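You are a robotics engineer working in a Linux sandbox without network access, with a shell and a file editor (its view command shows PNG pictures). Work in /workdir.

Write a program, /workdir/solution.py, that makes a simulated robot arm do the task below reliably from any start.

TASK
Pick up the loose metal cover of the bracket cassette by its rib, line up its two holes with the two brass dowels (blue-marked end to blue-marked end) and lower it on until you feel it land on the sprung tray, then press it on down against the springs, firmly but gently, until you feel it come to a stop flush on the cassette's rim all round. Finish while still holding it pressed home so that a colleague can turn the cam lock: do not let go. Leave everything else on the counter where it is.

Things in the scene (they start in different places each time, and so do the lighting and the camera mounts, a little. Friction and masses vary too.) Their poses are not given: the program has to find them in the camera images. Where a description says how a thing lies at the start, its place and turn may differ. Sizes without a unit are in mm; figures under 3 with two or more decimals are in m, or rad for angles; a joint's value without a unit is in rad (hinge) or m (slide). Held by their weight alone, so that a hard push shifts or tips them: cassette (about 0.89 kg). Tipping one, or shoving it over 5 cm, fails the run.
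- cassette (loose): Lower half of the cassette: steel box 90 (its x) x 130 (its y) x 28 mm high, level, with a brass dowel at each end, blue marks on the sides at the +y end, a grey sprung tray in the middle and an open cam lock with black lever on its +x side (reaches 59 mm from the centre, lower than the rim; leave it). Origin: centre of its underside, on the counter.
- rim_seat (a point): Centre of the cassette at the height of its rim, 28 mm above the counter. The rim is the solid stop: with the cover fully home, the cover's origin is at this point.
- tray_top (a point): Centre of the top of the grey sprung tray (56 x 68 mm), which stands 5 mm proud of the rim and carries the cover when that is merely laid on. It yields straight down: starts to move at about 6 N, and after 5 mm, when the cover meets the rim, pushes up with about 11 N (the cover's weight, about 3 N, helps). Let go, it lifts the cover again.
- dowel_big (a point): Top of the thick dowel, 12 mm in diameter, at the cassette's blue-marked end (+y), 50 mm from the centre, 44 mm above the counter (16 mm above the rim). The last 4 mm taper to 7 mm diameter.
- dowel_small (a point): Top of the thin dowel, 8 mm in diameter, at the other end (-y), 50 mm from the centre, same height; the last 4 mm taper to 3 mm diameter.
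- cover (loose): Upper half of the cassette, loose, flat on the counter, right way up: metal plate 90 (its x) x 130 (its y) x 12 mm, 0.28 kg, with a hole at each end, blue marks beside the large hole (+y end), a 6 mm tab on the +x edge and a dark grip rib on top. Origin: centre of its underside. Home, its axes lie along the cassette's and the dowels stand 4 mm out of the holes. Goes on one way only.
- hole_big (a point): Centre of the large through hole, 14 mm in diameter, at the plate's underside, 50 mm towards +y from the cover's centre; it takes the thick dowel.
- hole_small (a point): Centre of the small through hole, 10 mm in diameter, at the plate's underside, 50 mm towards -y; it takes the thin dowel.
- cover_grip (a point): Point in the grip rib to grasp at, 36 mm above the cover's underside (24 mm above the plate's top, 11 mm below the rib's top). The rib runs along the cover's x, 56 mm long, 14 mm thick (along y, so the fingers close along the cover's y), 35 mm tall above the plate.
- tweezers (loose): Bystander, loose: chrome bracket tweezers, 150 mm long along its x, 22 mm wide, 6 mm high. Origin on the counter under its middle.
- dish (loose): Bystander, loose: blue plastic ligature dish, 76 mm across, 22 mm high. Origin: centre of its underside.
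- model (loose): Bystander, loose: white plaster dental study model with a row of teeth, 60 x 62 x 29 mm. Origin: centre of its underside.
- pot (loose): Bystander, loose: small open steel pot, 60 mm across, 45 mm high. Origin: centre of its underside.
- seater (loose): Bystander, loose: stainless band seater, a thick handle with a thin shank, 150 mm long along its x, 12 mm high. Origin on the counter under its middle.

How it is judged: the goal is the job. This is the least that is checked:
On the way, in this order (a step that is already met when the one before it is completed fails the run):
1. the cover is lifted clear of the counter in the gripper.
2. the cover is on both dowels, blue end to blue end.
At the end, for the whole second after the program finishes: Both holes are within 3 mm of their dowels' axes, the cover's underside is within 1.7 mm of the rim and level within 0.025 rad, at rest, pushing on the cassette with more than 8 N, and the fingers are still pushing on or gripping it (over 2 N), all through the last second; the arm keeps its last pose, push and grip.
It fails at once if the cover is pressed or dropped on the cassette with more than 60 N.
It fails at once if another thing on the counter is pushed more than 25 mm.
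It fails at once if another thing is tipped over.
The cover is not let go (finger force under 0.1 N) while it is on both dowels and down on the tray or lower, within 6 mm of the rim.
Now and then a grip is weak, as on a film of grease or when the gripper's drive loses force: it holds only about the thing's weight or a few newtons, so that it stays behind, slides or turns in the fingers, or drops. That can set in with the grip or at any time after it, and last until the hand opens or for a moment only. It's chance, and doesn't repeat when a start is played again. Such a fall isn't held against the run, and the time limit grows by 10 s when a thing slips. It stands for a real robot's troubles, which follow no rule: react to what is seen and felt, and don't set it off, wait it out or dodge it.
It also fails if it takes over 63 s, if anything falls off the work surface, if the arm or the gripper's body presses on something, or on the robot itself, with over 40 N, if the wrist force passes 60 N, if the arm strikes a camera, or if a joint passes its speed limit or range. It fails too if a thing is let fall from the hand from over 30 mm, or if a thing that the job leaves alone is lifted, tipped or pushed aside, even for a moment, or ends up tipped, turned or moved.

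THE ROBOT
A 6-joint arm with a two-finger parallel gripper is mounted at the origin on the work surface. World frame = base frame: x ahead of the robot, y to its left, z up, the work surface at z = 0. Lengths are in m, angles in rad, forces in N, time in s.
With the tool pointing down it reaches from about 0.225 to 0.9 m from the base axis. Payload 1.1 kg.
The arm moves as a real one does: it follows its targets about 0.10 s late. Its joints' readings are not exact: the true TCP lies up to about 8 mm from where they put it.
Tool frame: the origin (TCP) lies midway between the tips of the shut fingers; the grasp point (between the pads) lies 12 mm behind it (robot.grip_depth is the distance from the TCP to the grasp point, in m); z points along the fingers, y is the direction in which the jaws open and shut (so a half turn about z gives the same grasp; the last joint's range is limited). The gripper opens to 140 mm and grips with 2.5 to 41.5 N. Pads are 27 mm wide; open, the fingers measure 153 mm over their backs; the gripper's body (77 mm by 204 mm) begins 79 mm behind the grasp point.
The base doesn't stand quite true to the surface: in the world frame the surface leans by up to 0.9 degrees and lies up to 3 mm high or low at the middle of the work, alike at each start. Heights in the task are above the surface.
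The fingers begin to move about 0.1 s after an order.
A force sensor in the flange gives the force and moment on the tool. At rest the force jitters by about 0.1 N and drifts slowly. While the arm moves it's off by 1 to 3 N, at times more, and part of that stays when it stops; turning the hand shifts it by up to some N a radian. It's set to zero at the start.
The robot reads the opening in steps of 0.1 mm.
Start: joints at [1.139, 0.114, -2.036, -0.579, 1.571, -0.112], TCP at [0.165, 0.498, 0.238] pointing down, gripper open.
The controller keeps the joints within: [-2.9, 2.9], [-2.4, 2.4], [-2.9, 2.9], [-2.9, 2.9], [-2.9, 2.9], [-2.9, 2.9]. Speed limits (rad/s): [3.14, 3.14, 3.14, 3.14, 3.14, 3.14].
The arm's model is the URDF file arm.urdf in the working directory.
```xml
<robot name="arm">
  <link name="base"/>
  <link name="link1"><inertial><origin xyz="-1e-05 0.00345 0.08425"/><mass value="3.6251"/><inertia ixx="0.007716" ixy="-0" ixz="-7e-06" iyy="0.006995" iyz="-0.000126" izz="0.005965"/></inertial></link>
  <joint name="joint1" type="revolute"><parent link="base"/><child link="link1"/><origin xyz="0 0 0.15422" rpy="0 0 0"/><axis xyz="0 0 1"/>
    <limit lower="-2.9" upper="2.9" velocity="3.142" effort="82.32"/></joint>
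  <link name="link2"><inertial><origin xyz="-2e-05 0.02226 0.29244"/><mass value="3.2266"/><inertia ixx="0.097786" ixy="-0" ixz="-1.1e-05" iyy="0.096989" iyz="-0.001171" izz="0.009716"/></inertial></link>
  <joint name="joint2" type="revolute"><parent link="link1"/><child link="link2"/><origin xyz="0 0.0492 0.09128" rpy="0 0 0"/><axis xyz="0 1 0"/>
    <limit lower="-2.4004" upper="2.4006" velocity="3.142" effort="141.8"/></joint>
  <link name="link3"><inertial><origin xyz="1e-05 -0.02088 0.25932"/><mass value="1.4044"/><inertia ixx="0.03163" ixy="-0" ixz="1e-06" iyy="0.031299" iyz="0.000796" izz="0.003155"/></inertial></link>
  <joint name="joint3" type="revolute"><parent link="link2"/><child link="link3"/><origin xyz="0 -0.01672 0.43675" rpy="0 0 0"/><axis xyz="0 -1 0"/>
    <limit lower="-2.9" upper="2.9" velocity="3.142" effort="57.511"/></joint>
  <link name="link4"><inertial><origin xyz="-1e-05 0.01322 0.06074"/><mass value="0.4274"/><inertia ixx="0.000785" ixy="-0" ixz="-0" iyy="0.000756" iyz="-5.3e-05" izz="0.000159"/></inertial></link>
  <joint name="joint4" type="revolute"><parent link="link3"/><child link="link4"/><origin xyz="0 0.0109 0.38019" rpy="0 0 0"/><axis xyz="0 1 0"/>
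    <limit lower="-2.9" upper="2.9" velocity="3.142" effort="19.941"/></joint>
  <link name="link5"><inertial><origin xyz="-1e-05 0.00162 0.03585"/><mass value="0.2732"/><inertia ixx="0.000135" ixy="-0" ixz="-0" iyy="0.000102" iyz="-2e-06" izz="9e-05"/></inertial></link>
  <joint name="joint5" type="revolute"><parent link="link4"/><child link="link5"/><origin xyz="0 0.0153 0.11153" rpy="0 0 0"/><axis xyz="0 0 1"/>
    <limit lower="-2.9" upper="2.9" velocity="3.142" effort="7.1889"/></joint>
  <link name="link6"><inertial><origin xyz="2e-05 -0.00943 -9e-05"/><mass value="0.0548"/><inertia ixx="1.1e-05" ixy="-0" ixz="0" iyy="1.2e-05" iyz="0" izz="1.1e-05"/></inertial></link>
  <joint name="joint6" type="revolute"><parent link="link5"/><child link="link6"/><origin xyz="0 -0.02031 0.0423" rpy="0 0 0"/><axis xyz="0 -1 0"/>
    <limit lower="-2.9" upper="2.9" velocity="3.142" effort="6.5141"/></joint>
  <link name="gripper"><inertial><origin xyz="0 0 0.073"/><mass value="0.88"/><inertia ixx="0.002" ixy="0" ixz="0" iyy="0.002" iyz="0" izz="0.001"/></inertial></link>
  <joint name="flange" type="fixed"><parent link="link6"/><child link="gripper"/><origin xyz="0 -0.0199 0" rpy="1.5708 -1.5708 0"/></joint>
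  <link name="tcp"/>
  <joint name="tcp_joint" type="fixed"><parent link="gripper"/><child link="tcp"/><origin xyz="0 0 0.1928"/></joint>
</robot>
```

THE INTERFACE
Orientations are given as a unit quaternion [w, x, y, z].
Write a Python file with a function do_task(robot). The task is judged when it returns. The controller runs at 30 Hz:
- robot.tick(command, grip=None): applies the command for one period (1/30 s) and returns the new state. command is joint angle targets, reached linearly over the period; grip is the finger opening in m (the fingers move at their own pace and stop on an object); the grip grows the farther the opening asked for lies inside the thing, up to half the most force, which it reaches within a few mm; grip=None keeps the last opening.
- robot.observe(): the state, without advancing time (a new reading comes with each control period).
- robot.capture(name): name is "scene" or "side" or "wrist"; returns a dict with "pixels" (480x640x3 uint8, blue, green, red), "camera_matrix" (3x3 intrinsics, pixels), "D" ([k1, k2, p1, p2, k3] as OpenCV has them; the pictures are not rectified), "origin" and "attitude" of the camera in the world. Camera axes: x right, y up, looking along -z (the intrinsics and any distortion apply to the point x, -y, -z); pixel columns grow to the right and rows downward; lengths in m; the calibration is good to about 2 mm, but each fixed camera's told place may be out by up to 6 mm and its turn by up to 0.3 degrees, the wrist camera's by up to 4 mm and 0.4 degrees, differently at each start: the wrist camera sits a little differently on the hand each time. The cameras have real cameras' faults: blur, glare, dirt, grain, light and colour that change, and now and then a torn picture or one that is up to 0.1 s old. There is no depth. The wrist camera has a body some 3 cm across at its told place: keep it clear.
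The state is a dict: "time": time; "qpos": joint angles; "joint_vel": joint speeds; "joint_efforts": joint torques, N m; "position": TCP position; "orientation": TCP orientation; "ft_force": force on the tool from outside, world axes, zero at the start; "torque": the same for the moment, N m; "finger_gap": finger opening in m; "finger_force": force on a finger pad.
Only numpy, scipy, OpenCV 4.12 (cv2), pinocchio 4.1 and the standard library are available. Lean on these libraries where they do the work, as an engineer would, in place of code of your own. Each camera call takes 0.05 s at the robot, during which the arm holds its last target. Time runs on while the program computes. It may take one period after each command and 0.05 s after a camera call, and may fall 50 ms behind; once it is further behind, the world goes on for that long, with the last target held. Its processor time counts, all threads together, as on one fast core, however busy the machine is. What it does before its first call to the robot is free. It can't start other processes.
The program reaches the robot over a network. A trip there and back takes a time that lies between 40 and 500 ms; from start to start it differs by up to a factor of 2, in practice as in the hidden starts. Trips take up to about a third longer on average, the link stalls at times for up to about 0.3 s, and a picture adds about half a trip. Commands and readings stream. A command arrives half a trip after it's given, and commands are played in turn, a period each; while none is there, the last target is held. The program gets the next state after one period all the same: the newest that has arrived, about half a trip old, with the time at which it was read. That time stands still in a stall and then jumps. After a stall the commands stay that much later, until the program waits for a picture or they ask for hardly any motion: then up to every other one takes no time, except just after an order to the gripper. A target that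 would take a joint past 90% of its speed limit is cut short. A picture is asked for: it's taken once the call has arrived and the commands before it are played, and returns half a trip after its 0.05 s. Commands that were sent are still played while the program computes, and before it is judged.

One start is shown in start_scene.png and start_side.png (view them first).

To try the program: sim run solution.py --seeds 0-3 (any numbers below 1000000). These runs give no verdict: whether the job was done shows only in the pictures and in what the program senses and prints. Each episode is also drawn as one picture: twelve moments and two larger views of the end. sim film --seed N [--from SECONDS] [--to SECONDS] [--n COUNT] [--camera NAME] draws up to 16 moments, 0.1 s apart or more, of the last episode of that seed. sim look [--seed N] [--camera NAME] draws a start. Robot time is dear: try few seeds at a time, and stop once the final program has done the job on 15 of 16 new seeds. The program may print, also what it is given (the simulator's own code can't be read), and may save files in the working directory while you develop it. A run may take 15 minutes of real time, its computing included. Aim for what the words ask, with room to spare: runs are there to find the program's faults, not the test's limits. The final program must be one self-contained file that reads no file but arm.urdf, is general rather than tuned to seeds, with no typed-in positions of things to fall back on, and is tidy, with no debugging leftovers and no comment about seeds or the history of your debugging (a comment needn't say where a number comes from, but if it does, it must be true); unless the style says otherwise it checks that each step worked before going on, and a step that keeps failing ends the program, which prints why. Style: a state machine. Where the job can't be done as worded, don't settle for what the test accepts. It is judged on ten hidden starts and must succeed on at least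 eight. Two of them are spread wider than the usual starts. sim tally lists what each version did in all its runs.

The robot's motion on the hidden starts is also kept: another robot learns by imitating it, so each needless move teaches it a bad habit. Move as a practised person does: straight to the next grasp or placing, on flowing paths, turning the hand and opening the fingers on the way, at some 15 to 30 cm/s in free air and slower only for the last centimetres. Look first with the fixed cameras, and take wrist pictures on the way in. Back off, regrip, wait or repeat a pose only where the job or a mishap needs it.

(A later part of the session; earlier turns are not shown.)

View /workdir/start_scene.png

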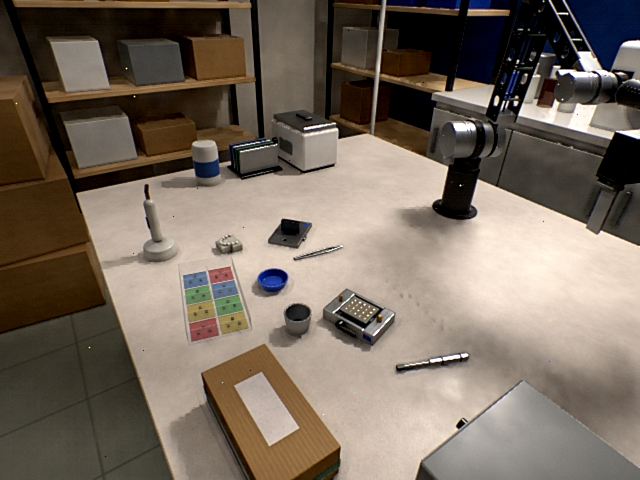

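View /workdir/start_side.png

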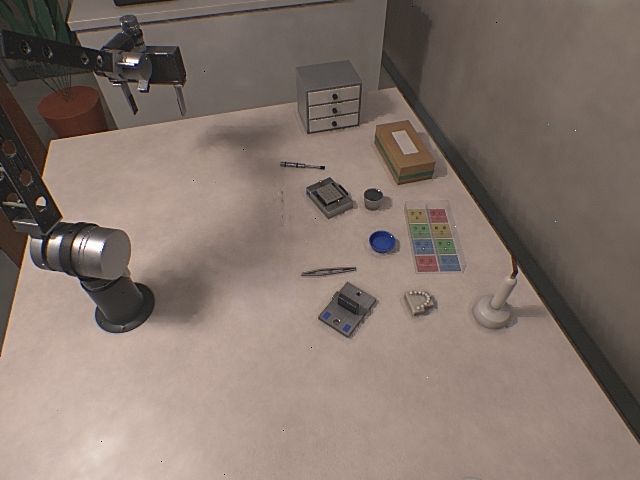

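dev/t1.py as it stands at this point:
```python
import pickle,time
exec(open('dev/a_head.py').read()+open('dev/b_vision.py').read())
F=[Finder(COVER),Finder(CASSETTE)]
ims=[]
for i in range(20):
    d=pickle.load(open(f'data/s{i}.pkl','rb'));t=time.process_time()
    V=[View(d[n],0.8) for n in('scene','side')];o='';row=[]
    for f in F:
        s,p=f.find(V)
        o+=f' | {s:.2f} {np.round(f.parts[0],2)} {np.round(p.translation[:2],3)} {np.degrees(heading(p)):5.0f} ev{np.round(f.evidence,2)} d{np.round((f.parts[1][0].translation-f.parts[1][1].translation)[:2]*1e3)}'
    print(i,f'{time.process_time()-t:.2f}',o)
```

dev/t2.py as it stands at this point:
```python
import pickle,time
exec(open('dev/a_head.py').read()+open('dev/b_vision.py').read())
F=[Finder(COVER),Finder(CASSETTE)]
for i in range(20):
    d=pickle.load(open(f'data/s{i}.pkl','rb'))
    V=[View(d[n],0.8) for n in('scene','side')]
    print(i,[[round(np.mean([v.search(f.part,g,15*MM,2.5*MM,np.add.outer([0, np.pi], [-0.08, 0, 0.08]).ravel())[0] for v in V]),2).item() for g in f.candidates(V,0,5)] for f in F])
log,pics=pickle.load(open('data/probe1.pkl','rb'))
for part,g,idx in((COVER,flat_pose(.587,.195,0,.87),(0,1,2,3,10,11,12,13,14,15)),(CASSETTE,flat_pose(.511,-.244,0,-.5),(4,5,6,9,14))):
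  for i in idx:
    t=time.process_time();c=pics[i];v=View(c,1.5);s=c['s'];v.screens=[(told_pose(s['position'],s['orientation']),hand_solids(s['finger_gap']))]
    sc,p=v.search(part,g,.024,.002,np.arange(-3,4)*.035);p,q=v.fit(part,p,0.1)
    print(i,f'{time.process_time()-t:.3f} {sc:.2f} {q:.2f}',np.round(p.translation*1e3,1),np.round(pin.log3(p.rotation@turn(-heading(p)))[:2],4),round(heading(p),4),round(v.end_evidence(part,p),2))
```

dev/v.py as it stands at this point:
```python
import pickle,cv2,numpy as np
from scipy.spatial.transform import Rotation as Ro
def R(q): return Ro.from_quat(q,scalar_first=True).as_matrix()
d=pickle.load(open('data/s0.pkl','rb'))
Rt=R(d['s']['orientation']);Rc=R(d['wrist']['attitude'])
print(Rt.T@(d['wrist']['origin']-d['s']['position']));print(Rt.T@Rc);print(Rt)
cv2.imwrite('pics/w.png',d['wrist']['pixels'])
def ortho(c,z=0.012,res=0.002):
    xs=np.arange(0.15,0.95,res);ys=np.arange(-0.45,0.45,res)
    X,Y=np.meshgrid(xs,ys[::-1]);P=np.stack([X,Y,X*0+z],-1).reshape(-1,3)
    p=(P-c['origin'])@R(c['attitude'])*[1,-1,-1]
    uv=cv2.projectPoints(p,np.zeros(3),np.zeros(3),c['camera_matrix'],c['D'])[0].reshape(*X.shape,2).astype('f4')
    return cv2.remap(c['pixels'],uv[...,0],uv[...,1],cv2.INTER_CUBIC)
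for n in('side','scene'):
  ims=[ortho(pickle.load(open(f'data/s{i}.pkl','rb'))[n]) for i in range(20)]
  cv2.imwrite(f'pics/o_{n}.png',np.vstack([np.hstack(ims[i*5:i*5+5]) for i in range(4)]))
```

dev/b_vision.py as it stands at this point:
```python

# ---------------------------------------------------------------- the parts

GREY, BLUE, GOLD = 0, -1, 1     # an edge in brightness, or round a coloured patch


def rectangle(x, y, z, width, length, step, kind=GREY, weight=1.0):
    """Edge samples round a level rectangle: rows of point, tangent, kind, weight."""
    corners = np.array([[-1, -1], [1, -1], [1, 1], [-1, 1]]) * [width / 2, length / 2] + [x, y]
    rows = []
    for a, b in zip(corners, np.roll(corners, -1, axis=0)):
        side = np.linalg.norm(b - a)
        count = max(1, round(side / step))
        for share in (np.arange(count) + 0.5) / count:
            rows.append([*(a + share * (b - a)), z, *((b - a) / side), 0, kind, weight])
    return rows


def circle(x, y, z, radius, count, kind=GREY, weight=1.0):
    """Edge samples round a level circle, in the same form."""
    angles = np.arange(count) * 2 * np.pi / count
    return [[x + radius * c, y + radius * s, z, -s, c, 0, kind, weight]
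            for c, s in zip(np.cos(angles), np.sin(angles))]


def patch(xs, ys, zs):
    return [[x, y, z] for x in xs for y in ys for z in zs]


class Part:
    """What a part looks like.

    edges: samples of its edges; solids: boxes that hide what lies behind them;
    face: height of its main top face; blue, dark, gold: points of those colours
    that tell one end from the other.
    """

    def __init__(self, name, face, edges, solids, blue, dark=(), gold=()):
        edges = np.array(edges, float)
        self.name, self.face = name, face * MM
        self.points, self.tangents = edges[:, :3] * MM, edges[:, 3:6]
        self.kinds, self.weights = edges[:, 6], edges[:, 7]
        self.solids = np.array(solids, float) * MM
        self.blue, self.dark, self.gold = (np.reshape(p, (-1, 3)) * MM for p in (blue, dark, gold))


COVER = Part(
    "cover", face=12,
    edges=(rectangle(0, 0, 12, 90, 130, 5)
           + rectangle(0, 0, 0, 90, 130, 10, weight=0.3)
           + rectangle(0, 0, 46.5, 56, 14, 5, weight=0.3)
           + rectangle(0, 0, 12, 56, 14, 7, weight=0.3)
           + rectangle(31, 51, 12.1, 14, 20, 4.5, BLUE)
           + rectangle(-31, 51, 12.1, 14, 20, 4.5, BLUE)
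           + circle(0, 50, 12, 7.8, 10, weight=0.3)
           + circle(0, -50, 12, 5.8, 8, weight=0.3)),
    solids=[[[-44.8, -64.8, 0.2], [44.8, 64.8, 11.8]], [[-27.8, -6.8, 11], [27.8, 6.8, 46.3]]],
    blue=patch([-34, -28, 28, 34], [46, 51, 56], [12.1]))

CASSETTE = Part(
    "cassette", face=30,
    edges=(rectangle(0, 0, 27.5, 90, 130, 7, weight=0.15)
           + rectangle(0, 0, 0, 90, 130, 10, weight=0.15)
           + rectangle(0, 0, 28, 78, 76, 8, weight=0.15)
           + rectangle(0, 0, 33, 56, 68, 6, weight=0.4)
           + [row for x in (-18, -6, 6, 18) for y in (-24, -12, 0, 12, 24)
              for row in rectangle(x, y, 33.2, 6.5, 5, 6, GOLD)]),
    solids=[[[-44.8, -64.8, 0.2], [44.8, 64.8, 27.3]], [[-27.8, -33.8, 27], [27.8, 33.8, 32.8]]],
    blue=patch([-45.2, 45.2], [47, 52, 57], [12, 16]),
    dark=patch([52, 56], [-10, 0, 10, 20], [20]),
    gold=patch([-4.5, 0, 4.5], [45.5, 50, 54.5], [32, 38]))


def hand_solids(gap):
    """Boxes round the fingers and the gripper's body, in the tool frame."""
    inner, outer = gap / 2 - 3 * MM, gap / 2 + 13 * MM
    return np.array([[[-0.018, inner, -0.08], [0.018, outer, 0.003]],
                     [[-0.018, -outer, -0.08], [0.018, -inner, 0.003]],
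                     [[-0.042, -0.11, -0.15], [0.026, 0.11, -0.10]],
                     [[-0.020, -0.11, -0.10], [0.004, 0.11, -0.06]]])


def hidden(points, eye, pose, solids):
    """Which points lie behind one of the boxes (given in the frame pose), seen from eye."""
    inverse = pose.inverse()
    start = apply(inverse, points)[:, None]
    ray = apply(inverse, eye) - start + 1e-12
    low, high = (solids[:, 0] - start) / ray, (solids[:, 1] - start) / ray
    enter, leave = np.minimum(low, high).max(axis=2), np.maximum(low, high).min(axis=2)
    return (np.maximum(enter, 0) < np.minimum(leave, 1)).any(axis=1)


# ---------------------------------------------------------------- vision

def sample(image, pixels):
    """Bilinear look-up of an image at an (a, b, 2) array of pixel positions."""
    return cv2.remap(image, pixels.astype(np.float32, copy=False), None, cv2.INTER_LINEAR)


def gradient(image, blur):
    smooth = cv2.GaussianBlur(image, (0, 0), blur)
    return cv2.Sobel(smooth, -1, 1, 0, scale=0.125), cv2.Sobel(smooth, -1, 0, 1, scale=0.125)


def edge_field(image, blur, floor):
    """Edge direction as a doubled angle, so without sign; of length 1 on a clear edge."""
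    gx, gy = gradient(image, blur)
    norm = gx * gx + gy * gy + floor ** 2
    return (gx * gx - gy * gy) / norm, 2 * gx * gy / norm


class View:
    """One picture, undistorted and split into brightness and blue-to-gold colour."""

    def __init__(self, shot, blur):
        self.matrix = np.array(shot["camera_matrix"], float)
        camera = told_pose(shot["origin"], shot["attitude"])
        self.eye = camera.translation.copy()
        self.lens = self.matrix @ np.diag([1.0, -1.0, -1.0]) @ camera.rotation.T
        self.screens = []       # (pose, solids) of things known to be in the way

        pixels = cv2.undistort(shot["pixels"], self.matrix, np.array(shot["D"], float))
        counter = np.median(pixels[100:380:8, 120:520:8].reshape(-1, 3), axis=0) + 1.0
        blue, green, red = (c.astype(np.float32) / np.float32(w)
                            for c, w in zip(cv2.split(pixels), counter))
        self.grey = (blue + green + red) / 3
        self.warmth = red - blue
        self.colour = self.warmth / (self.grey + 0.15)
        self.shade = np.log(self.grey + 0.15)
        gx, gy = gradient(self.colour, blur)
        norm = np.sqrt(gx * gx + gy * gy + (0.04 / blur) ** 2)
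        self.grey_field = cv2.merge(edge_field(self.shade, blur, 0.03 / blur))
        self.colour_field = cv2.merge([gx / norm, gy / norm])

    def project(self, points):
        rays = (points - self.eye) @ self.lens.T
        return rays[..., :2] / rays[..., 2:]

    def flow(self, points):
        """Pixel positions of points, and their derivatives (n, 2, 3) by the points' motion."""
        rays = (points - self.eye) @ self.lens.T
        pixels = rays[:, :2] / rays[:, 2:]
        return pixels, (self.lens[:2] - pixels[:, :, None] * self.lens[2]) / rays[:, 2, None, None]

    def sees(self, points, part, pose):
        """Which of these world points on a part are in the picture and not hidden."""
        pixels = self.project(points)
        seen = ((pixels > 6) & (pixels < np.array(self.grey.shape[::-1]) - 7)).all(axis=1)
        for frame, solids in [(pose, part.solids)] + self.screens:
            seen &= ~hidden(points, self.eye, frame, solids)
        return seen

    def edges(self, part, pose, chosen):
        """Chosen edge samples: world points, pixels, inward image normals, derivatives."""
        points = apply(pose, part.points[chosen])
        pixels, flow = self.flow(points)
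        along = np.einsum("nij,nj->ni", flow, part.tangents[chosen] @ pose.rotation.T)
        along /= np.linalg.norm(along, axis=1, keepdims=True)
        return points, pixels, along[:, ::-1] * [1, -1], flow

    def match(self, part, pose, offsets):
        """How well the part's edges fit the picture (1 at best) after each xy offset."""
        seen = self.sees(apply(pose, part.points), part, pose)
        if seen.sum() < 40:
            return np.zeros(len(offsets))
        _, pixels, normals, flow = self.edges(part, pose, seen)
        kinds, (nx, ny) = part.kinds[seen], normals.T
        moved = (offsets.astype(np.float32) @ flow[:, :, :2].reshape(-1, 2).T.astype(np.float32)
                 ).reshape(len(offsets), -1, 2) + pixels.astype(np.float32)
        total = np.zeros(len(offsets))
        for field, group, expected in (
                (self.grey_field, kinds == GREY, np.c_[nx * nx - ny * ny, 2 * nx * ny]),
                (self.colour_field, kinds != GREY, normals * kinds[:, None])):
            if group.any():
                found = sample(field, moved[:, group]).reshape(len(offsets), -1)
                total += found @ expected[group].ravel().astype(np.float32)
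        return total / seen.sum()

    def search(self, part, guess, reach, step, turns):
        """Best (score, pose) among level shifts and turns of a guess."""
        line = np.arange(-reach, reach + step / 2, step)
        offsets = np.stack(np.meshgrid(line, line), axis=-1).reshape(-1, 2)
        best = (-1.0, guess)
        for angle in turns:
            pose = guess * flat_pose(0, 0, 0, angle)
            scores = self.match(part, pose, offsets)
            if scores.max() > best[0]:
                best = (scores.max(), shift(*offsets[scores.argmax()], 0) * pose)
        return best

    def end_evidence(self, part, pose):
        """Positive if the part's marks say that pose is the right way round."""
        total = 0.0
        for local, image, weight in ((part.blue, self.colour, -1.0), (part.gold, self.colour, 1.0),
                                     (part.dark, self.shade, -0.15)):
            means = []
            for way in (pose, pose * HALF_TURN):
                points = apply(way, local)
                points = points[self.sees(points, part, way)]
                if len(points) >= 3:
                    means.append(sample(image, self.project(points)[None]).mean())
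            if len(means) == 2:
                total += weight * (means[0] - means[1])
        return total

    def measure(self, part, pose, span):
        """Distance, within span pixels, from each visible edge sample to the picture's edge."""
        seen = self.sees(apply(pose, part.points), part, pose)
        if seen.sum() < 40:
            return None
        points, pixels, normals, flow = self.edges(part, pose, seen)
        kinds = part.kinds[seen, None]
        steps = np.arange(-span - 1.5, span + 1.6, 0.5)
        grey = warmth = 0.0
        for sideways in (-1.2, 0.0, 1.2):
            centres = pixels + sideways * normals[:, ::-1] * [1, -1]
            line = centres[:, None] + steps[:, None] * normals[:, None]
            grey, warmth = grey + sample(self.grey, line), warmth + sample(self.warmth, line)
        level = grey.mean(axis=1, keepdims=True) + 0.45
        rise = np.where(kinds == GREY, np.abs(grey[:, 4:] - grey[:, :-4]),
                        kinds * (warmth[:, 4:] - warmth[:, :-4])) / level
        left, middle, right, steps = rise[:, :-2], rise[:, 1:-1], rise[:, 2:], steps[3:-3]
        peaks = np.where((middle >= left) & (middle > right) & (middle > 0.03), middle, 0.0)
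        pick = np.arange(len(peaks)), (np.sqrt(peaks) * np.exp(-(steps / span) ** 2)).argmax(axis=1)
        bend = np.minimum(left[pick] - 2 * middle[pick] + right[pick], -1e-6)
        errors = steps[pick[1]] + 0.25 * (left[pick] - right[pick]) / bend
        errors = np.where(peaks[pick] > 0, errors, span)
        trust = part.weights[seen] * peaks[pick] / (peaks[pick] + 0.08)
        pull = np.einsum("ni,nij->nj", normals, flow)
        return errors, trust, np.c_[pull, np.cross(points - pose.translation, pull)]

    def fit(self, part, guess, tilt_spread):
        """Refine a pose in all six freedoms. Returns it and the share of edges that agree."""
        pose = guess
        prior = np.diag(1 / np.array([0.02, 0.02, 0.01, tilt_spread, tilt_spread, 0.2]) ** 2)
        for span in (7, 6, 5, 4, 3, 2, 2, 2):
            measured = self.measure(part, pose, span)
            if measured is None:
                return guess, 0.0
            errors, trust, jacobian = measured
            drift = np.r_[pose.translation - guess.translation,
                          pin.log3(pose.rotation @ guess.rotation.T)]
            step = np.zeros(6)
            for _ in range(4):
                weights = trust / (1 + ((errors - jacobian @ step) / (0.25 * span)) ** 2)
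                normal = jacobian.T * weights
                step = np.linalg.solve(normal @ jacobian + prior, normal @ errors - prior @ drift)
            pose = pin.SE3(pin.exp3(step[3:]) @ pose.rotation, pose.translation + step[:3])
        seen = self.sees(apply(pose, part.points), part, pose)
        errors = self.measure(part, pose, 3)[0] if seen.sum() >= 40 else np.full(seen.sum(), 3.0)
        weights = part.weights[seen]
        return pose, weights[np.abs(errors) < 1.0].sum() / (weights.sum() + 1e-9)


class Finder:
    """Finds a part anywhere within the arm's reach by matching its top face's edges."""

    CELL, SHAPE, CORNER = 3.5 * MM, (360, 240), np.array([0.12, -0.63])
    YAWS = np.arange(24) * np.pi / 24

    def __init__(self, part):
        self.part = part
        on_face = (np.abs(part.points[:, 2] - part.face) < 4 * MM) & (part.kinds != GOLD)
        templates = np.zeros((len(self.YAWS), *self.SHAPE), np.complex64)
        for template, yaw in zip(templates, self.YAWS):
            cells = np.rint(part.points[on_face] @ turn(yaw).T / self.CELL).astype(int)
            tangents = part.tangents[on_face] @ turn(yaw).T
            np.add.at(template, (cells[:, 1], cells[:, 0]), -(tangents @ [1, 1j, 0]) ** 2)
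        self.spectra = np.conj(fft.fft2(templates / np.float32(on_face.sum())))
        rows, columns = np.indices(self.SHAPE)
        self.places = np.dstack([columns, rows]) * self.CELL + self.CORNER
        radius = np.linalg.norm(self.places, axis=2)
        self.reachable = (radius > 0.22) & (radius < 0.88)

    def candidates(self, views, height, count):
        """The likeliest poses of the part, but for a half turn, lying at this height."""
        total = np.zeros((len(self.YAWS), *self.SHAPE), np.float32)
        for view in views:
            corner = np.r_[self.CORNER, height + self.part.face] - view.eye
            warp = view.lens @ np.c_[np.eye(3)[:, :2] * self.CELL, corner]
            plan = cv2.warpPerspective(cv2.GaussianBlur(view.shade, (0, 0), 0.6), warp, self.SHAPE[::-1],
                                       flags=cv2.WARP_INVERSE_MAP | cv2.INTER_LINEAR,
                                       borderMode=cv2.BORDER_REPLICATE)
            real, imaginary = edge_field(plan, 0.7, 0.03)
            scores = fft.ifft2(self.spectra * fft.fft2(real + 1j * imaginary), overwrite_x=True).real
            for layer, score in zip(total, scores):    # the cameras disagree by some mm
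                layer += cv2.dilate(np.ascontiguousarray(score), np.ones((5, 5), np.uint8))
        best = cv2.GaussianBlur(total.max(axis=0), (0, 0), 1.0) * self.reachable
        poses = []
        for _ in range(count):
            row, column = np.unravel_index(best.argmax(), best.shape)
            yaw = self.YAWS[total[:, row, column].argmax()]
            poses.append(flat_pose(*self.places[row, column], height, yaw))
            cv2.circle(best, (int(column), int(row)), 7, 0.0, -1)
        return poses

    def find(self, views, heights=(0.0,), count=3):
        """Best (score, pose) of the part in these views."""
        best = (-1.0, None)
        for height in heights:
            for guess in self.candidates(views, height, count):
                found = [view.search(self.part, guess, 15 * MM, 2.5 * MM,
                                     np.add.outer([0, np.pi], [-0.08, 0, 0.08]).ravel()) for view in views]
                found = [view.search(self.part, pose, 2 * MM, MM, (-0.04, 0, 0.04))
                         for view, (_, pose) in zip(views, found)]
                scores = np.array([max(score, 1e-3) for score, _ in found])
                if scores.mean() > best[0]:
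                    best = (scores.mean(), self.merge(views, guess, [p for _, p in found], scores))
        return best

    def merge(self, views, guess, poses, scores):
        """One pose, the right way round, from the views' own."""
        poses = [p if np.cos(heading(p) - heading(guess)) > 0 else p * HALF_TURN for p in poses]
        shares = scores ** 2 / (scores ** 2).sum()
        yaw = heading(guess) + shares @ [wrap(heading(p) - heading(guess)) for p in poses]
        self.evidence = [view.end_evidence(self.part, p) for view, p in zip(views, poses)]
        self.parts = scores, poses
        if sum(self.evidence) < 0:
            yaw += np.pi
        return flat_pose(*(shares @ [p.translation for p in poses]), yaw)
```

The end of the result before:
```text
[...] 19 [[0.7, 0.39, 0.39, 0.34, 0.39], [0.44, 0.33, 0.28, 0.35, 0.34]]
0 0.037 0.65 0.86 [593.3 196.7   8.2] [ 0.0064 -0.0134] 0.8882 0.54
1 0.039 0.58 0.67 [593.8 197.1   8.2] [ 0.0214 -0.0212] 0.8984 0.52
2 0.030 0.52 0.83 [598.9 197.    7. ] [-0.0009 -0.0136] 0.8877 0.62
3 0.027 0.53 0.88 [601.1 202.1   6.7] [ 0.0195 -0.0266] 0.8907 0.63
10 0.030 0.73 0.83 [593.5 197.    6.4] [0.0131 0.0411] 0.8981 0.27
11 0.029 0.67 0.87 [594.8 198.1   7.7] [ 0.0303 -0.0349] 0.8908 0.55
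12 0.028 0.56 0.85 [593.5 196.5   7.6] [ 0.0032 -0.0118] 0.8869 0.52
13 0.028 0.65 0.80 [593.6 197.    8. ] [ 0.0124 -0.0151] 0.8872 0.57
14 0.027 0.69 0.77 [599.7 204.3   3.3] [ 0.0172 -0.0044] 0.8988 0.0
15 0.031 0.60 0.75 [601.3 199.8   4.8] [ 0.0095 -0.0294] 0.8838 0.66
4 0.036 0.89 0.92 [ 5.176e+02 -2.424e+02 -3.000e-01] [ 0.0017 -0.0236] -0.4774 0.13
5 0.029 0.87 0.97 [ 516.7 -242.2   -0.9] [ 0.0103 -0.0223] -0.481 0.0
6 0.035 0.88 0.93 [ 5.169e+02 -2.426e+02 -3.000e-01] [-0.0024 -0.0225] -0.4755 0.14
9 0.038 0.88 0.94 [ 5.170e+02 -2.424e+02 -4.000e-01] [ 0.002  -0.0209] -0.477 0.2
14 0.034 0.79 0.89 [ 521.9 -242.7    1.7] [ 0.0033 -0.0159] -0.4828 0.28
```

```bash
cd /workdir; export OMP_NUM_THREADS=1 OPENBLAS_NUM_THREADS=1; cat > dev/draw.py <<'E'
def overlay(c,v,part,p,k=4,size=230):
    im=cv2.undistort(c['pixels'],v.matrix,np.array(c['D']))
    ce=v.project(apply(p,np.array([0,0,part.face])));x0,y0=int(ce[0]-size/2),int(ce[1]-size/2)
    im=cv2.warpAffine(im,np.array([[k,0,-x0*k],[0,k,-y0*k]],float),(size*k,size*k),flags=cv2.INTER_CUBIC)
    seen=v.sees(apply(p,part.points),part,p);_,px,n,_=v.edges(part,p,seen);e=v.measure(part,p,2)[0]
    for a,b,ee in zip(px,n,e):
        a=(a-[x0,y0])*k;cv2.line(im,tuple(np.rint(a).astype(int)),tuple(np.rint(a+b*ee*k).astype(int)),(0,255,0),1);cv2.circle(im,tuple(np.rint(a).astype(int)),1,(0,0,255),-1)
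    return im
E
cat > dev/t3.py <<'E'
import pickle,time
exec(open('dev/a_head.py').read()+open('dev/b_vision.py').read()+open('dev/draw.py').read())
log,pics=pickle.load(open('data/probe1.pkl','rb'));ims=[]
for part,g,idx in((COVER,flat_pose(.587,.195,0,.87),(1,2,3,11)),):
  for i in idx:
    c=pics[i];v=View(c,1.5);s=c['s'];v.screens=[(told_pose(s['position'],s['orientation']),hand_solids(s['finger_gap']))]
    sc,p=v.search(part,g,.024,.002,np.arange(-3,4)*.035);p,q=v.fit(part,p,0.1);ims.append(overlay(c,v,part,p))
cv2.imwrite('pics/w.png',np.vstack([np.hstack(ims[:2]),np.hstack(ims[2:])]))
E
python dev/t3.py
```

View /workdir/pics/w.png

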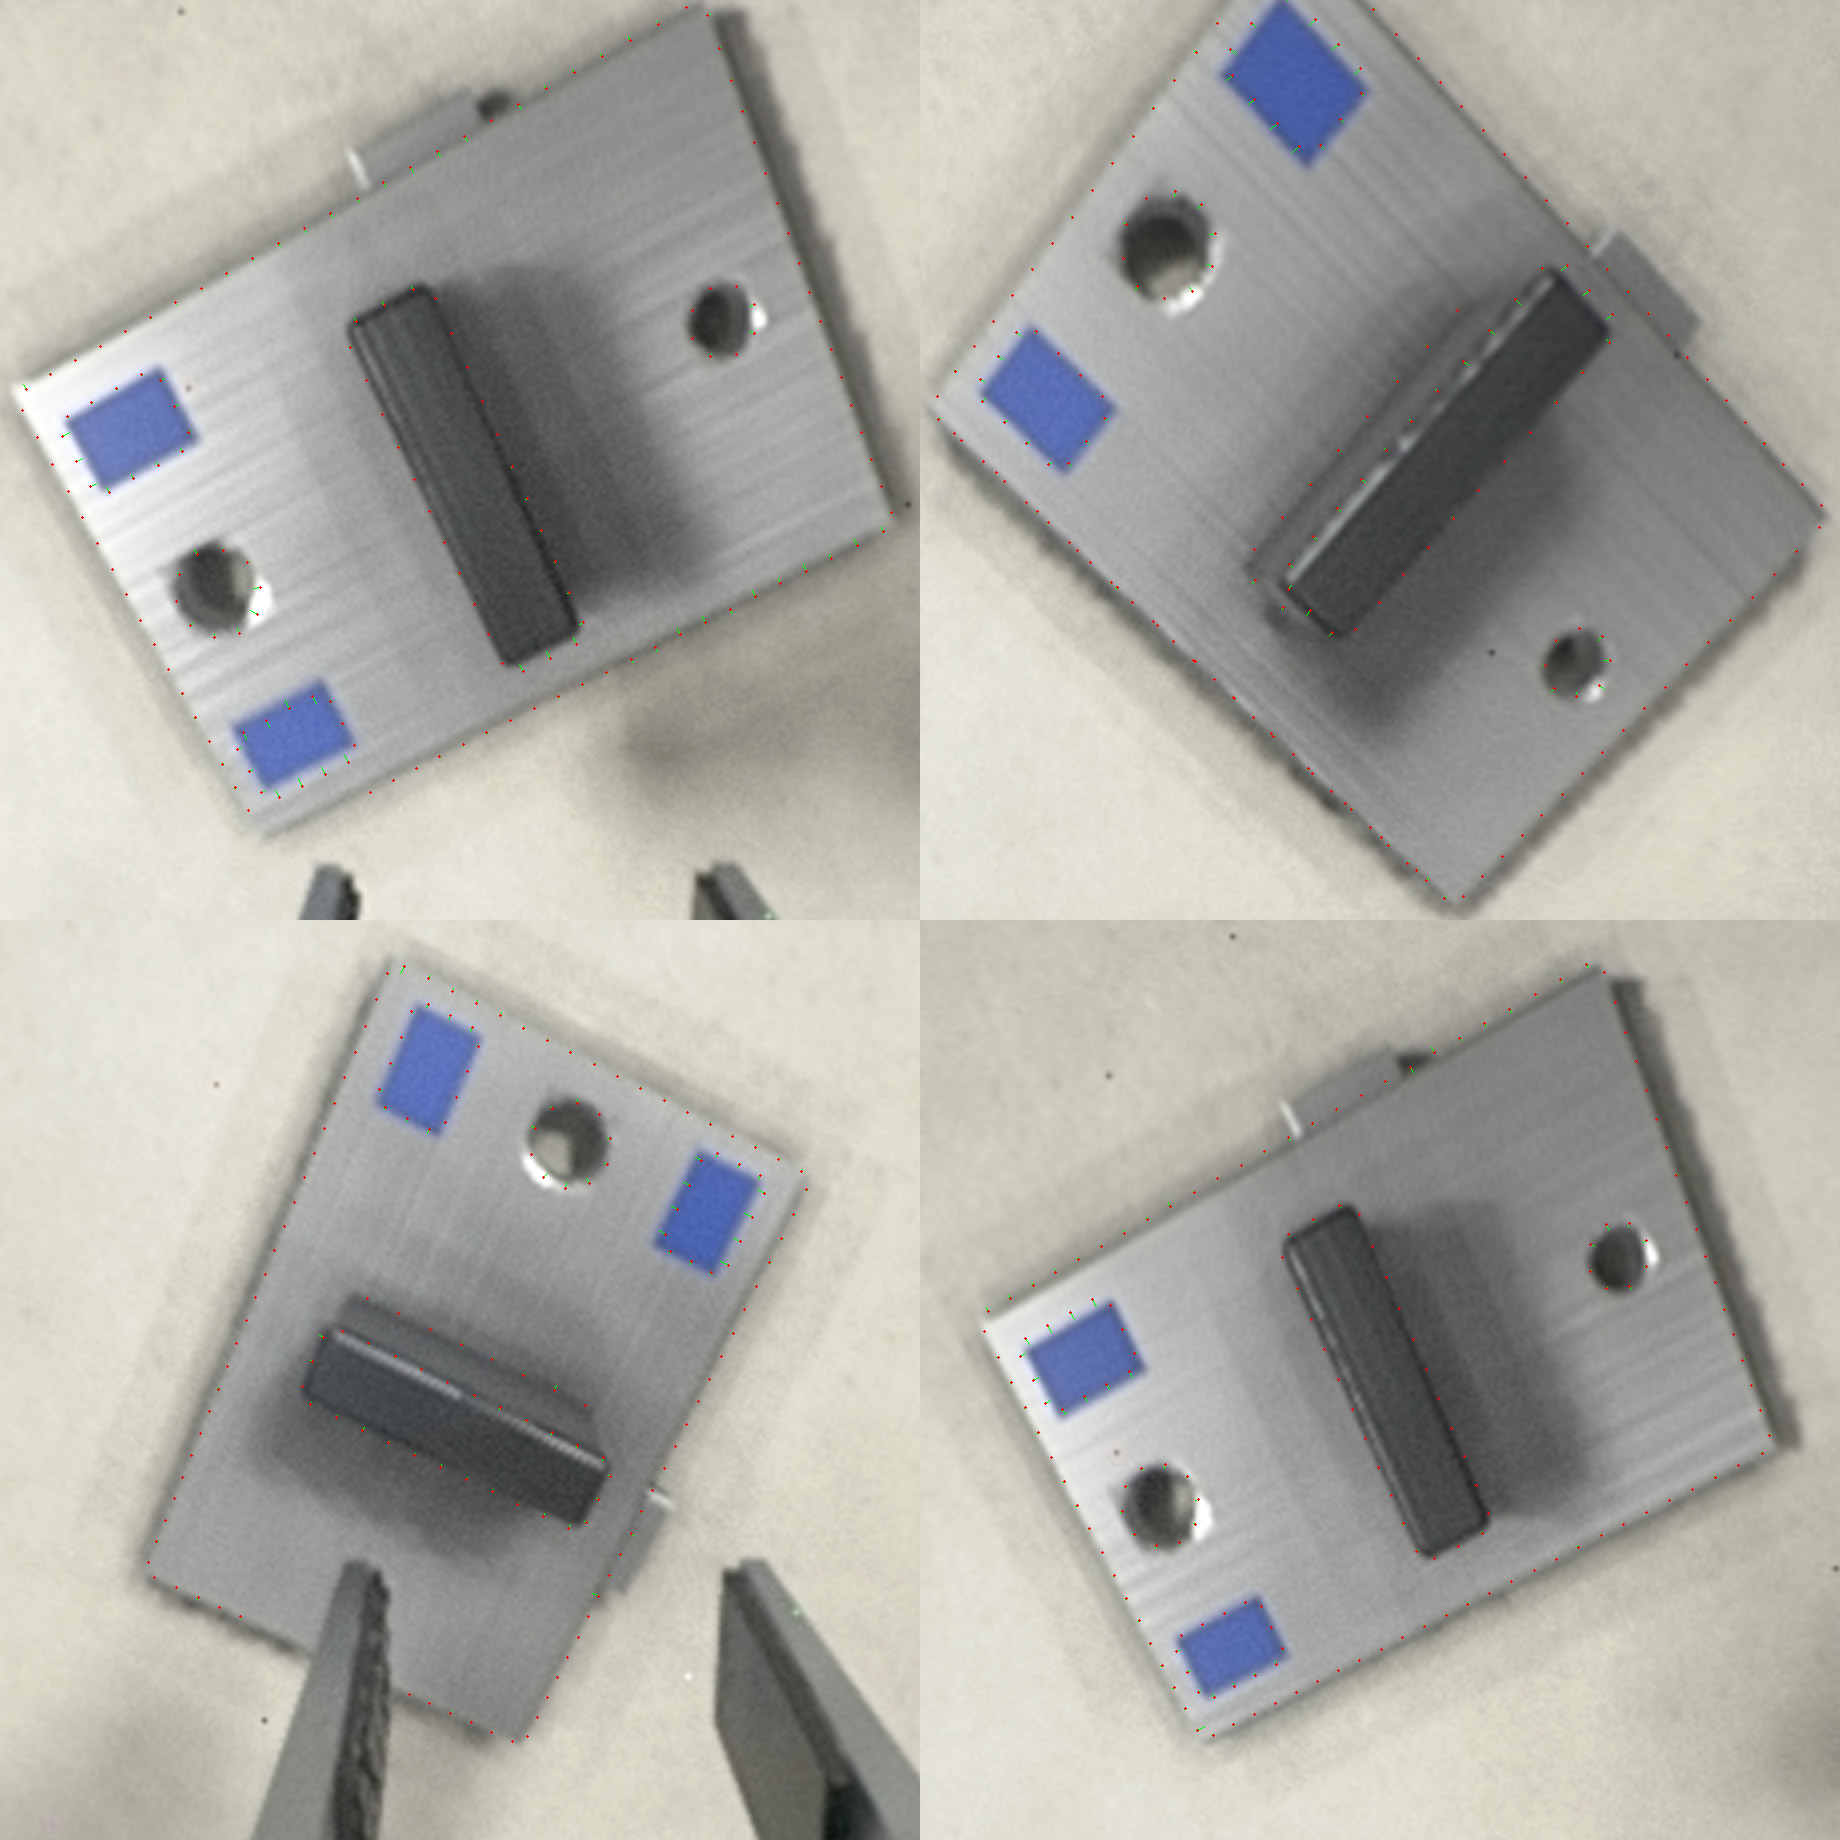

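```bash
cd /workdir; export OMP_NUM_THREADS=1 OPENBLAS_NUM_THREADS=1; cat > dev/t4.py <<'E'
import pickle,time
exec(open('dev/a_head.py').read()+open('dev/b_vision.py').read()+open('dev/draw.py').read())
log,pics=pickle.load(open('data/probe1.pkl','rb'))
def cover(a):
    groups=[rectangle(0,0,12,90,130,5),rectangle(0,0,0,90,130,10,weight=.3),rectangle(0,0,46.5,56,14,5,weight=.3),rectangle(0, 0, 12, 56, 14, 7, weight=0.3),rectangle(a[0],a[1],12.2,a[2],a[3],4.5,BLUE),rectangle(-a[0],a[1],12.2,a[2],a[3],4.5,BLUE)]
    return groups,COVER
def cass(a):
    return [rectangle(0, 0, 27.5, 90, 130, 7, weight=0.15),rectangle(0, 0, 0, 90, 130, 10, weight=0.15),rectangle(0, 0, 28, 78, 76, 8, weight=0.15),rectangle(0, 0, 33, 56, 68, 6, weight=0.4),[row for x in (-18, -6, 6, 18) for y in (-24, -12, 0, 12, 24) for row in rectangle(x, y, 33.2, 6.5, 5, 6, GOLD)]],CASSETTE
def run(mk,a,g,idx):
    groups,base=mk(a);part=Part('x',base.face/MM,sum(groups,[]),base.solids/MM,base.blue/MM)
    lab=np.concatenate([[k*4+int(round(np.arctan2(r[4],r[3])/np.pi*2))%4 for r in G] for k,G in enumerate(groups)]);acc={}
    for i in idx:
        c=pics[i];v=View(c,1.5);s=c['s'];v.screens=[(told_pose(s['position'],s['orientation']),hand_solids(s['finger_gap']))]
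        sc,p=v.search(part,g,.024,.002,np.arange(-3,4)*.035);p,q=v.fit(part,p,0.1)
        print(i,f'{q:.2f}',np.round(p.translation*1e3,1),np.round(pin.log3(p.rotation@turn(-heading(p)))[:2],4),round(heading(p),4))
        e,t,J=v.measure(part,p,3);seen=v.sees(apply(p,part.points),part,p)
        for l,ee,j in zip(lab[seen],e,J): acc.setdefault(l,[]).append(ee/np.linalg.norm(j[:2])*1e3)
    for k in range(len(groups)): print(k,'inward mm  -y +x +y -x',[round(float(np.median(acc.get(k*4+j,[np.nan]))),2) for j in range(4)])
run(cover,(30,50,14,20),flat_pose(.587,.195,0,.87),(0,1,2,3,10,11,12,13,14,15))
run(cass,0,flat_pose(.511,-.244,0,-.5),(4,5,6,9,14))
E
python dev/t4.py
```

```text
0 0.88 [593.3 196.7   8.3] [ 0.0043 -0.0103] 0.8863
1 0.75 [594.3 197.7   8.3] [ 0.0252 -0.0232] 0.8961
2 0.93 [598.8 197.    7.1] [ 0.0015 -0.0185] 0.8892
3 0.93 [600.8 202.2   6.9] [ 0.0192 -0.032 ] 0.8933
10 0.85 [593.4 197.    6.3] [0.0199 0.0415] 0.8984
11 0.86 [594.7 198.2   8.2] [ 0.0271 -0.0299] 0.8912
12 0.89 [593.5 196.7   8.2] [ 0.0147 -0.0184] 0.8865
13 0.92 [593.7 197.2   8.4] [ 0.0157 -0.0185] 0.8852
14 0.86 [599.4 203.2   5.1] [ 0.0146 -0.0208] 0.8892
15 0.87 [600.5 199.1   6.2] [ 0.0086 -0.0213] 0.8871
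0 inward mm  -y +x +y -x [-0.08, 0.08, -0.03, 0.06]
1 inward mm  -y +x +y -x [0.42, 0.02, nan, -0.16]
2 inward mm  -y +x +y -x [0.07, 0.39, 0.14, 0.51]
3 inward mm  -y +x +y -x [0.24, -0.47, 0.07, -0.11]
4 inward mm  -y +x +y -x [0.4, 0.07, 0.25, 0.65]
5 inward mm  -y +x +y -x [0.37, 0.19, 0.15, 0.57]
4 0.92 [ 5.176e+02 -2.424e+02 -3.000e-01] [ 0.0017 -0.0236] -0.4774
5 0.97 [ 516.7 -242.2   -0.9] [ 0.0103 -0.0223] -0.481
6 0.93 [ 5.169e+02 -2.426e+02 -3.000e-01] [-0.0024 -0.0225] -0.4755
9 0.94 [ 5.170e+02 -2.424e+02 -4.000e-01] [ 0.002  -0.0209] -0.477
14 0.89 [ 521.9 -242.7    1.7] [ 0.0033 -0.0159] -0.4828
0 inward mm  -y +x +y -x [-0.15, 0.08, 0.77, -0.52]
1 inward mm  -y +x +y -x [nan, 0.14, -0.12, 0.02]
2 inward mm  -y +x +y -x [-0.09, -0.07, -0.08, 0.12]
3 inward mm  -y +x +y -x [-0.8, 0.2, -0.73, -0.01]
4 inward mm  -y +x +y -x [-0.14, 0.17, -0.13, 0.2]
```

```bash
cd /workdir; python - <<'E'
s=open('dev/b_vision.py').read()
s=s.replace("rectangle(31, 51, 12.1, 14, 20,","rectangle(30, 50, 12.2, 13.5, 19.5,").replace("rectangle(-31, 51, 12.1, 14, 20,","rectangle(-30, 50, 12.2, 13.5, 19.5,")
s=s.replace("rectangle(0, 0, 46.5, 56, 14,","rectangle(0, 0, 46.5, 55.2, 13.8,").replace("patch([-34, -28, 28, 34], [46, 51, 56], [12.1])","patch([-33, -27, 27, 33], [45, 50, 55], [12.2])")
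s=s.replace("rectangle(x, y, 33.2, 6.5, 5, 6, GOLD)","rectangle(x, y, 33.2, 6.1, 5.2, 6, GOLD)")
i=s.index("    def find(self")
s=s[:i]+'''    def find(self, views, heights=(0.0,), count=4):
        """Where the part may be: (score, pose) pairs, the best first."""
        found = [self.check(views, guess) for height in heights
                 for guess in self.candidates(views, height, count)]
        return sorted(found, key=lambda pair: -pair[0])

    def check(self, views, guess):
        """Match the whole part near a guess in each view, and merge the results."""
        scores, poses, evidence = [], [], 0.0
        for view in views:
            turns = np.add.outer([0, np.pi], [-0.08, 0, 0.08]).ravel()
            _, pose = view.search(self.part, guess, 18 * MM, 3 * MM, turns)
            score, pose = view.search(self.part, pose, 2 * MM, MM, (-0.04, 0, 0.04))
            if np.cos(heading(pose) - heading(guess)) < 0:
                pose = pose * HALF_TURN
            scores.append(max(score, 1e-3))
            poses.append(pose)
            evidence += view.end_evidence(self.part, pose)
        shares = np.square(scores) / np.square(scores).sum()
        yaw = heading(guess) + shares @ [wrap(heading(p) - heading(guess)) for p in poses]
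        merged = flat_pose(*(shares @ [p.translation for p in poses]), yaw + np.pi * (evidence < 0))
        return np.mean(scores) + 0.2 * min(abs(evidence), 0.8), merged

'''
open('dev/b_vision.py','w').write(s)
E
cat > dev/c_arm.py <<'E'

# ---------------------------------------------------------------- the arm

PERIOD = 1 / 30
SPEED, TURN_RATE, RAMP = 0.28, 2.0, 0.4       # in free air: m/s, rad/s, s to get up to speed
WRIST_RANGE = 2.85
POINT_DOWN = np.diag([1.0, -1.0, -1.0])
XY_TURN, HEIGHT = np.array([1, 1, 0, 1, 1, 1]), np.array([0, 0, 1, 0, 0, 0])


class Abort(Exception):
    """The job can't go on; the message says why."""


def hand_pose(place):
    """The tool's pose for a place: x, y, z, heading, and a tilt about world x and y."""
    return pin.SE3(pin.exp3(np.r_[place[4:], 0.0]) @ turn(place[3]) @ POINT_DOWN, np.array(place[:3]))


def hand_place(pose, near):
    """Inverse of hand_pose, with the heading that lies within a half turn of near."""
    axis = np.cross(UP, -pose.rotation[:, 2])
    tilt = axis / np.sinc(np.arcsin(min(np.linalg.norm(axis), 1.0)) / np.pi)
    level = pin.exp3(-tilt) @ pose.rotation
    return np.r_[pose.translation, near + wrap(np.arctan2(level[1, 0], level[0, 0]) - near), tilt[:2]]


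def stroke(change, start=0.0, speed=SPEED, ramp=RAMP):
    """One smooth movement as a change of place per period, beginning after start seconds."""
    cruise = max(np.linalg.norm(change[:3]) / speed, np.linalg.norm(change[3:]) / TURN_RATE)
    ramp = min(ramp, 0.2 + cruise)
    duration = max(cruise, ramp) + ramp
    pace = tukey(round(duration / PERIOD) + 2, 2 * ramp / duration)[1:-1]
    return np.outer(np.r_[np.zeros(round(start / PERIOD)), pace / pace.sum()], change)


def blend(*strokes):
    """Strokes played together, which rounds the corners between them."""
    steps = np.zeros((max(map(len, strokes)), 6))
    for one in strokes:
        steps[:len(one)] += one
    return steps


class Arm:
    """Cartesian motion of the hand, and its senses."""

    def __init__(self, robot, model):
        self.robot, self.model, self.data = robot, model, model.createData()
        self.frame = model.getFrameId("tcp")
        self.state = robot.observe()
        self.joints = np.array(self.state["qpos"], float)
        self.place = hand_place(self.tool, self.joints[0] - self.joints[5])
        self.grip = None

    @property
    def tool(self):
        return told_pose(self.state["position"], self.state["orientation"])

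    def solve(self, place):
        """Joint angles for a place, on the arm's present branch."""
        joints, goal = self.joints.copy(), hand_pose(place)
        joints[0] += np.arctan2(place[1], place[0]) - np.arctan2(self.place[1], self.place[0])
        joints[5] += joints[0] - self.joints[0] - (place[3] - self.place[3])
        for _ in range(40):
            jacobian = pin.computeFrameJacobian(self.model, self.data, joints, self.frame,
                                                pin.LOCAL_WORLD_ALIGNED)
            now = pin.updateFramePlacement(self.model, self.data, self.frame)
            error = np.r_[goal.translation - now.translation, pin.log3(goal.rotation @ now.rotation.T)]
            if np.abs(error).max() < 1e-6:
                return joints
            step = np.linalg.solve(jacobian, error)
            joints += step * min(1.0, 0.4 / np.abs(step).max())
        raise Abort(f"{np.round(place[:3], 3)} is out of the arm's reach")

    def place_for(self, pose):
        """The place of a tool pose that turns the last joint least, and that joint's angle."""
        place = hand_place(pose, np.arctan2(pose.translation[1], pose.translation[0]))
        wrist = self.solve(place)[5]
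        place[3] += wrist - wrap(wrist)
        return place, wrap(wrist)

    def step(self, change=0.0):
        place = self.place + change
        joints = self.solve(place)
        if np.abs(joints).max() > 2.895:
            raise Abort("a joint would leave its range")
        self.place, self.joints = place, joints
        self.state = self.robot.tick(joints, self.grip)

    def wait(self, seconds):
        for _ in range(round(seconds / PERIOD)):
            self.step()

    def play(self, steps, stop=lambda: False):
        """Play a movement. If stop() comes true, brake and return False."""
        for change in steps:
            self.step(change)
            if stop():
                for share in (0.8, 0.6, 0.4, 0.2):
                    self.step(change * share)
                return False
        return True

    def look(self, settle):
        """A wrist picture, taken once the arm has caught up with its target."""
        self.wait(settle)
        view = View(self.robot.capture("wrist"), blur=1.5)
        self.step()
        view.screens.append((hand_pose(self.place), hand_solids(self.state["finger_gap"])))
        return view

E
cat > dev/d_probe.py <<'E'
import pickle,time
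class Rec:
    def __init__(s,r): s.r=r;s.log=[];s.pics=[];s.grip_depth=r.grip_depth;s.tag=''
    def observe(s): return s.r.observe()
    def tick(s,q,g=None): st=s.r.tick(q,g);s.log.append((s.tag,np.array(q),st));return st
    def capture(s,n): c=s.r.capture(n);s.pics.append(dict(c,name=n,tag=s.tag,s=s.r.observe(),q=s.log[-1][1] if s.log else None));return c
def sh(n,p): print(n,np.round(p.translation*1e3,1),np.round(pin.log3(p.rotation@turn(-heading(p)))[:2],4),round(heading(p),4))
def do_task(robot):
    model=pin.buildModelFromUrdf('arm.urdf');F=[Finder(COVER),Finder(CASSETTE)]
    r=Rec(robot)
    try: run(r,model,F)
    finally:
        n='data/r_%d.pkl'%(time.time_ns()%10**12);print(n);pickle.dump((r.log,r.pics),open(n,'wb'))
def run(r,model,F):
    arm=Arm(r,model);V=[View(r.capture(n),0.8) for n in('scene','side')]
    cov,cas=[f.find(V)[0][1] for f in F];sh('cov',cov);sh('cas',cas)
    G=pin.SE3(POINT_DOWN,np.array([0,0,0.0245]))
    pl,w=arm.place_for(cov*G)
    if abs(w)>2.8: G=HALF_TURN*G;pl,w=arm.place_for(cov*G)
    arm.grip=0.05;arm.play(stroke(pl+HEIGHT*0.085-arm.place));r.tag='look'
    v=arm.look(0.13);sc,p=v.search(COVER,cov,.024,.002,np.arange(-3,4)*.035);p,q=v.fit(COVER,p,0.01);sh(f'cov {sc:.2f} {q:.2f}',p)
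    cov=flat_pose(*p.translation,heading(p));d=hand_place(cov*G,pl[3])-arm.place;r.tag='grasp'
    arm.play(blend(stroke(d*XY_TURN),stroke(d*HEIGHT,speed=0.2)));arm.grip=0.0;arm.wait(0.6)
    cas=shift(0,0,cov.translation[2])*cas;off=(cas*G).rotation[:,0]*-0.072
    pl,w=arm.place_for(shift(*off)*cas*shift(0,0,.078)*G);d=pl-arm.place;r.tag='carry'
    arm.play(blend(stroke(d*HEIGHT),stroke(d*XY_TURN,0.33)));r.tag='sight'
    v=arm.look(0.2);T=hand_pose(arm.place)
    sc,p=v.search(COVER,T*G.inverse(),.01,.001,[0]);p,q=v.fit(COVER,p,0.1);sh(f'held {sc:.2f} {q:.2f}',G*T.inverse()*p)
    sc,p=v.search(COVER,T*G.inverse(),.01,.001,[0]);p,q=v.fit(COVER,p,0.004);sh(f'held {sc:.2f} {q:.2f}',G*T.inverse()*p)
    v.screens.append((p,COVER.solids))
    sc,c=v.search(CASSETTE,cas,.024,.002,np.arange(-3,4)*.035);c,q=v.fit(CASSETTE,c,0.1);sh(f'cas {sc:.2f} {q:.2f}',c)
    seat=flat_pose(*apply(c,np.array([0,0,.028])),heading(c));held=flat_pose(*p.translation,heading(p))
    home=hand_place(seat*held.inverse()*T,pl[3]);print('home',home);d=home+HEIGHT*0.022-arm.place;r.tag='over'
    arm.play(blend(stroke(d*XY_TURN),stroke(d*HEIGHT,0.2,speed=0.1)));arm.look(0.3);arm.wait(0.2)
    f0=np.mean([l[2]['ft_force'] for l in r.log[-6:]],0);r.tag='lower'
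    while arm.state['ft_force'][2]-f0[2]<19 and arm.place[2]>home[2]-0.01:
        arm.step(-HEIGHT*PERIOD*(0.01 if arm.place[2]>home[2]+0.004 and arm.state['ft_force'][2]-f0[2]<4 else 0.0025))
    r.tag='hold';arm.wait(0.6);arm.look(0)
    c0=hand_pose(arm.place)*G.inverse().translation
    for ax in(4,5):
      r.tag='rock%d'%ax
      for sgn,n in((1,20),(-1,40),(1,20)):
        for i in range(n):
            pl=arm.place.copy();pl[ax]+=sgn*0.001;pl[:3]+=c0-hand_pose(pl)*G.inverse().translation
            dz=np.clip((arm.state['ft_force'][2]-f0[2]-21)*0.0002,-.003,.003)*PERIOD;c0[2]+=dz
            arm.step(pl-arm.place)
E
cat dev/a_head.py dev/b_vision.py dev/c_arm.py dev/d_probe.py > dev/run.py; sim run dev/run.py --seeds 0
```

```text
seed 0: ran (21.5 s, 0.22 s of it while the program computed)
  peaks (forces smoothed over 0.04 s; joint_speed as a share of its limit): {'wrist_N': 26.11, 'joint_speed': 0.18}
  printed:
    cov [587.2 194.8   0. ] [ 0. -0.] 0.8763
    cas [ 510.1 -244.2    0. ] [0. 0.] -0.4991
    cov 0.64 0.90 [594.9 196.3   7.8] [ 0.002  -0.0066] 0.8851
    held 0.71 0.83 [ 0.1 -1.6  0.2] [-0.003  -0.0332] 0.0066
    held 0.71 0.77 [-0.6 -1.4  0.6] [-0.0003 -0.0012] -0.0021
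    cas 0.77 0.96 [ 515.2 -246.9    1.4] [ 0.004  -0.0327] -0.4795
    home [ 5.15488399e-01 -2.46011391e-01  5.32217433e-02 -4.77454417e-01
     -1.55773165e-50  2.36728046e-51]
    data/r_389895265098.pkl
seed 0 drawn, picture: /workdir/pics/film_22_0.png
1 run
```

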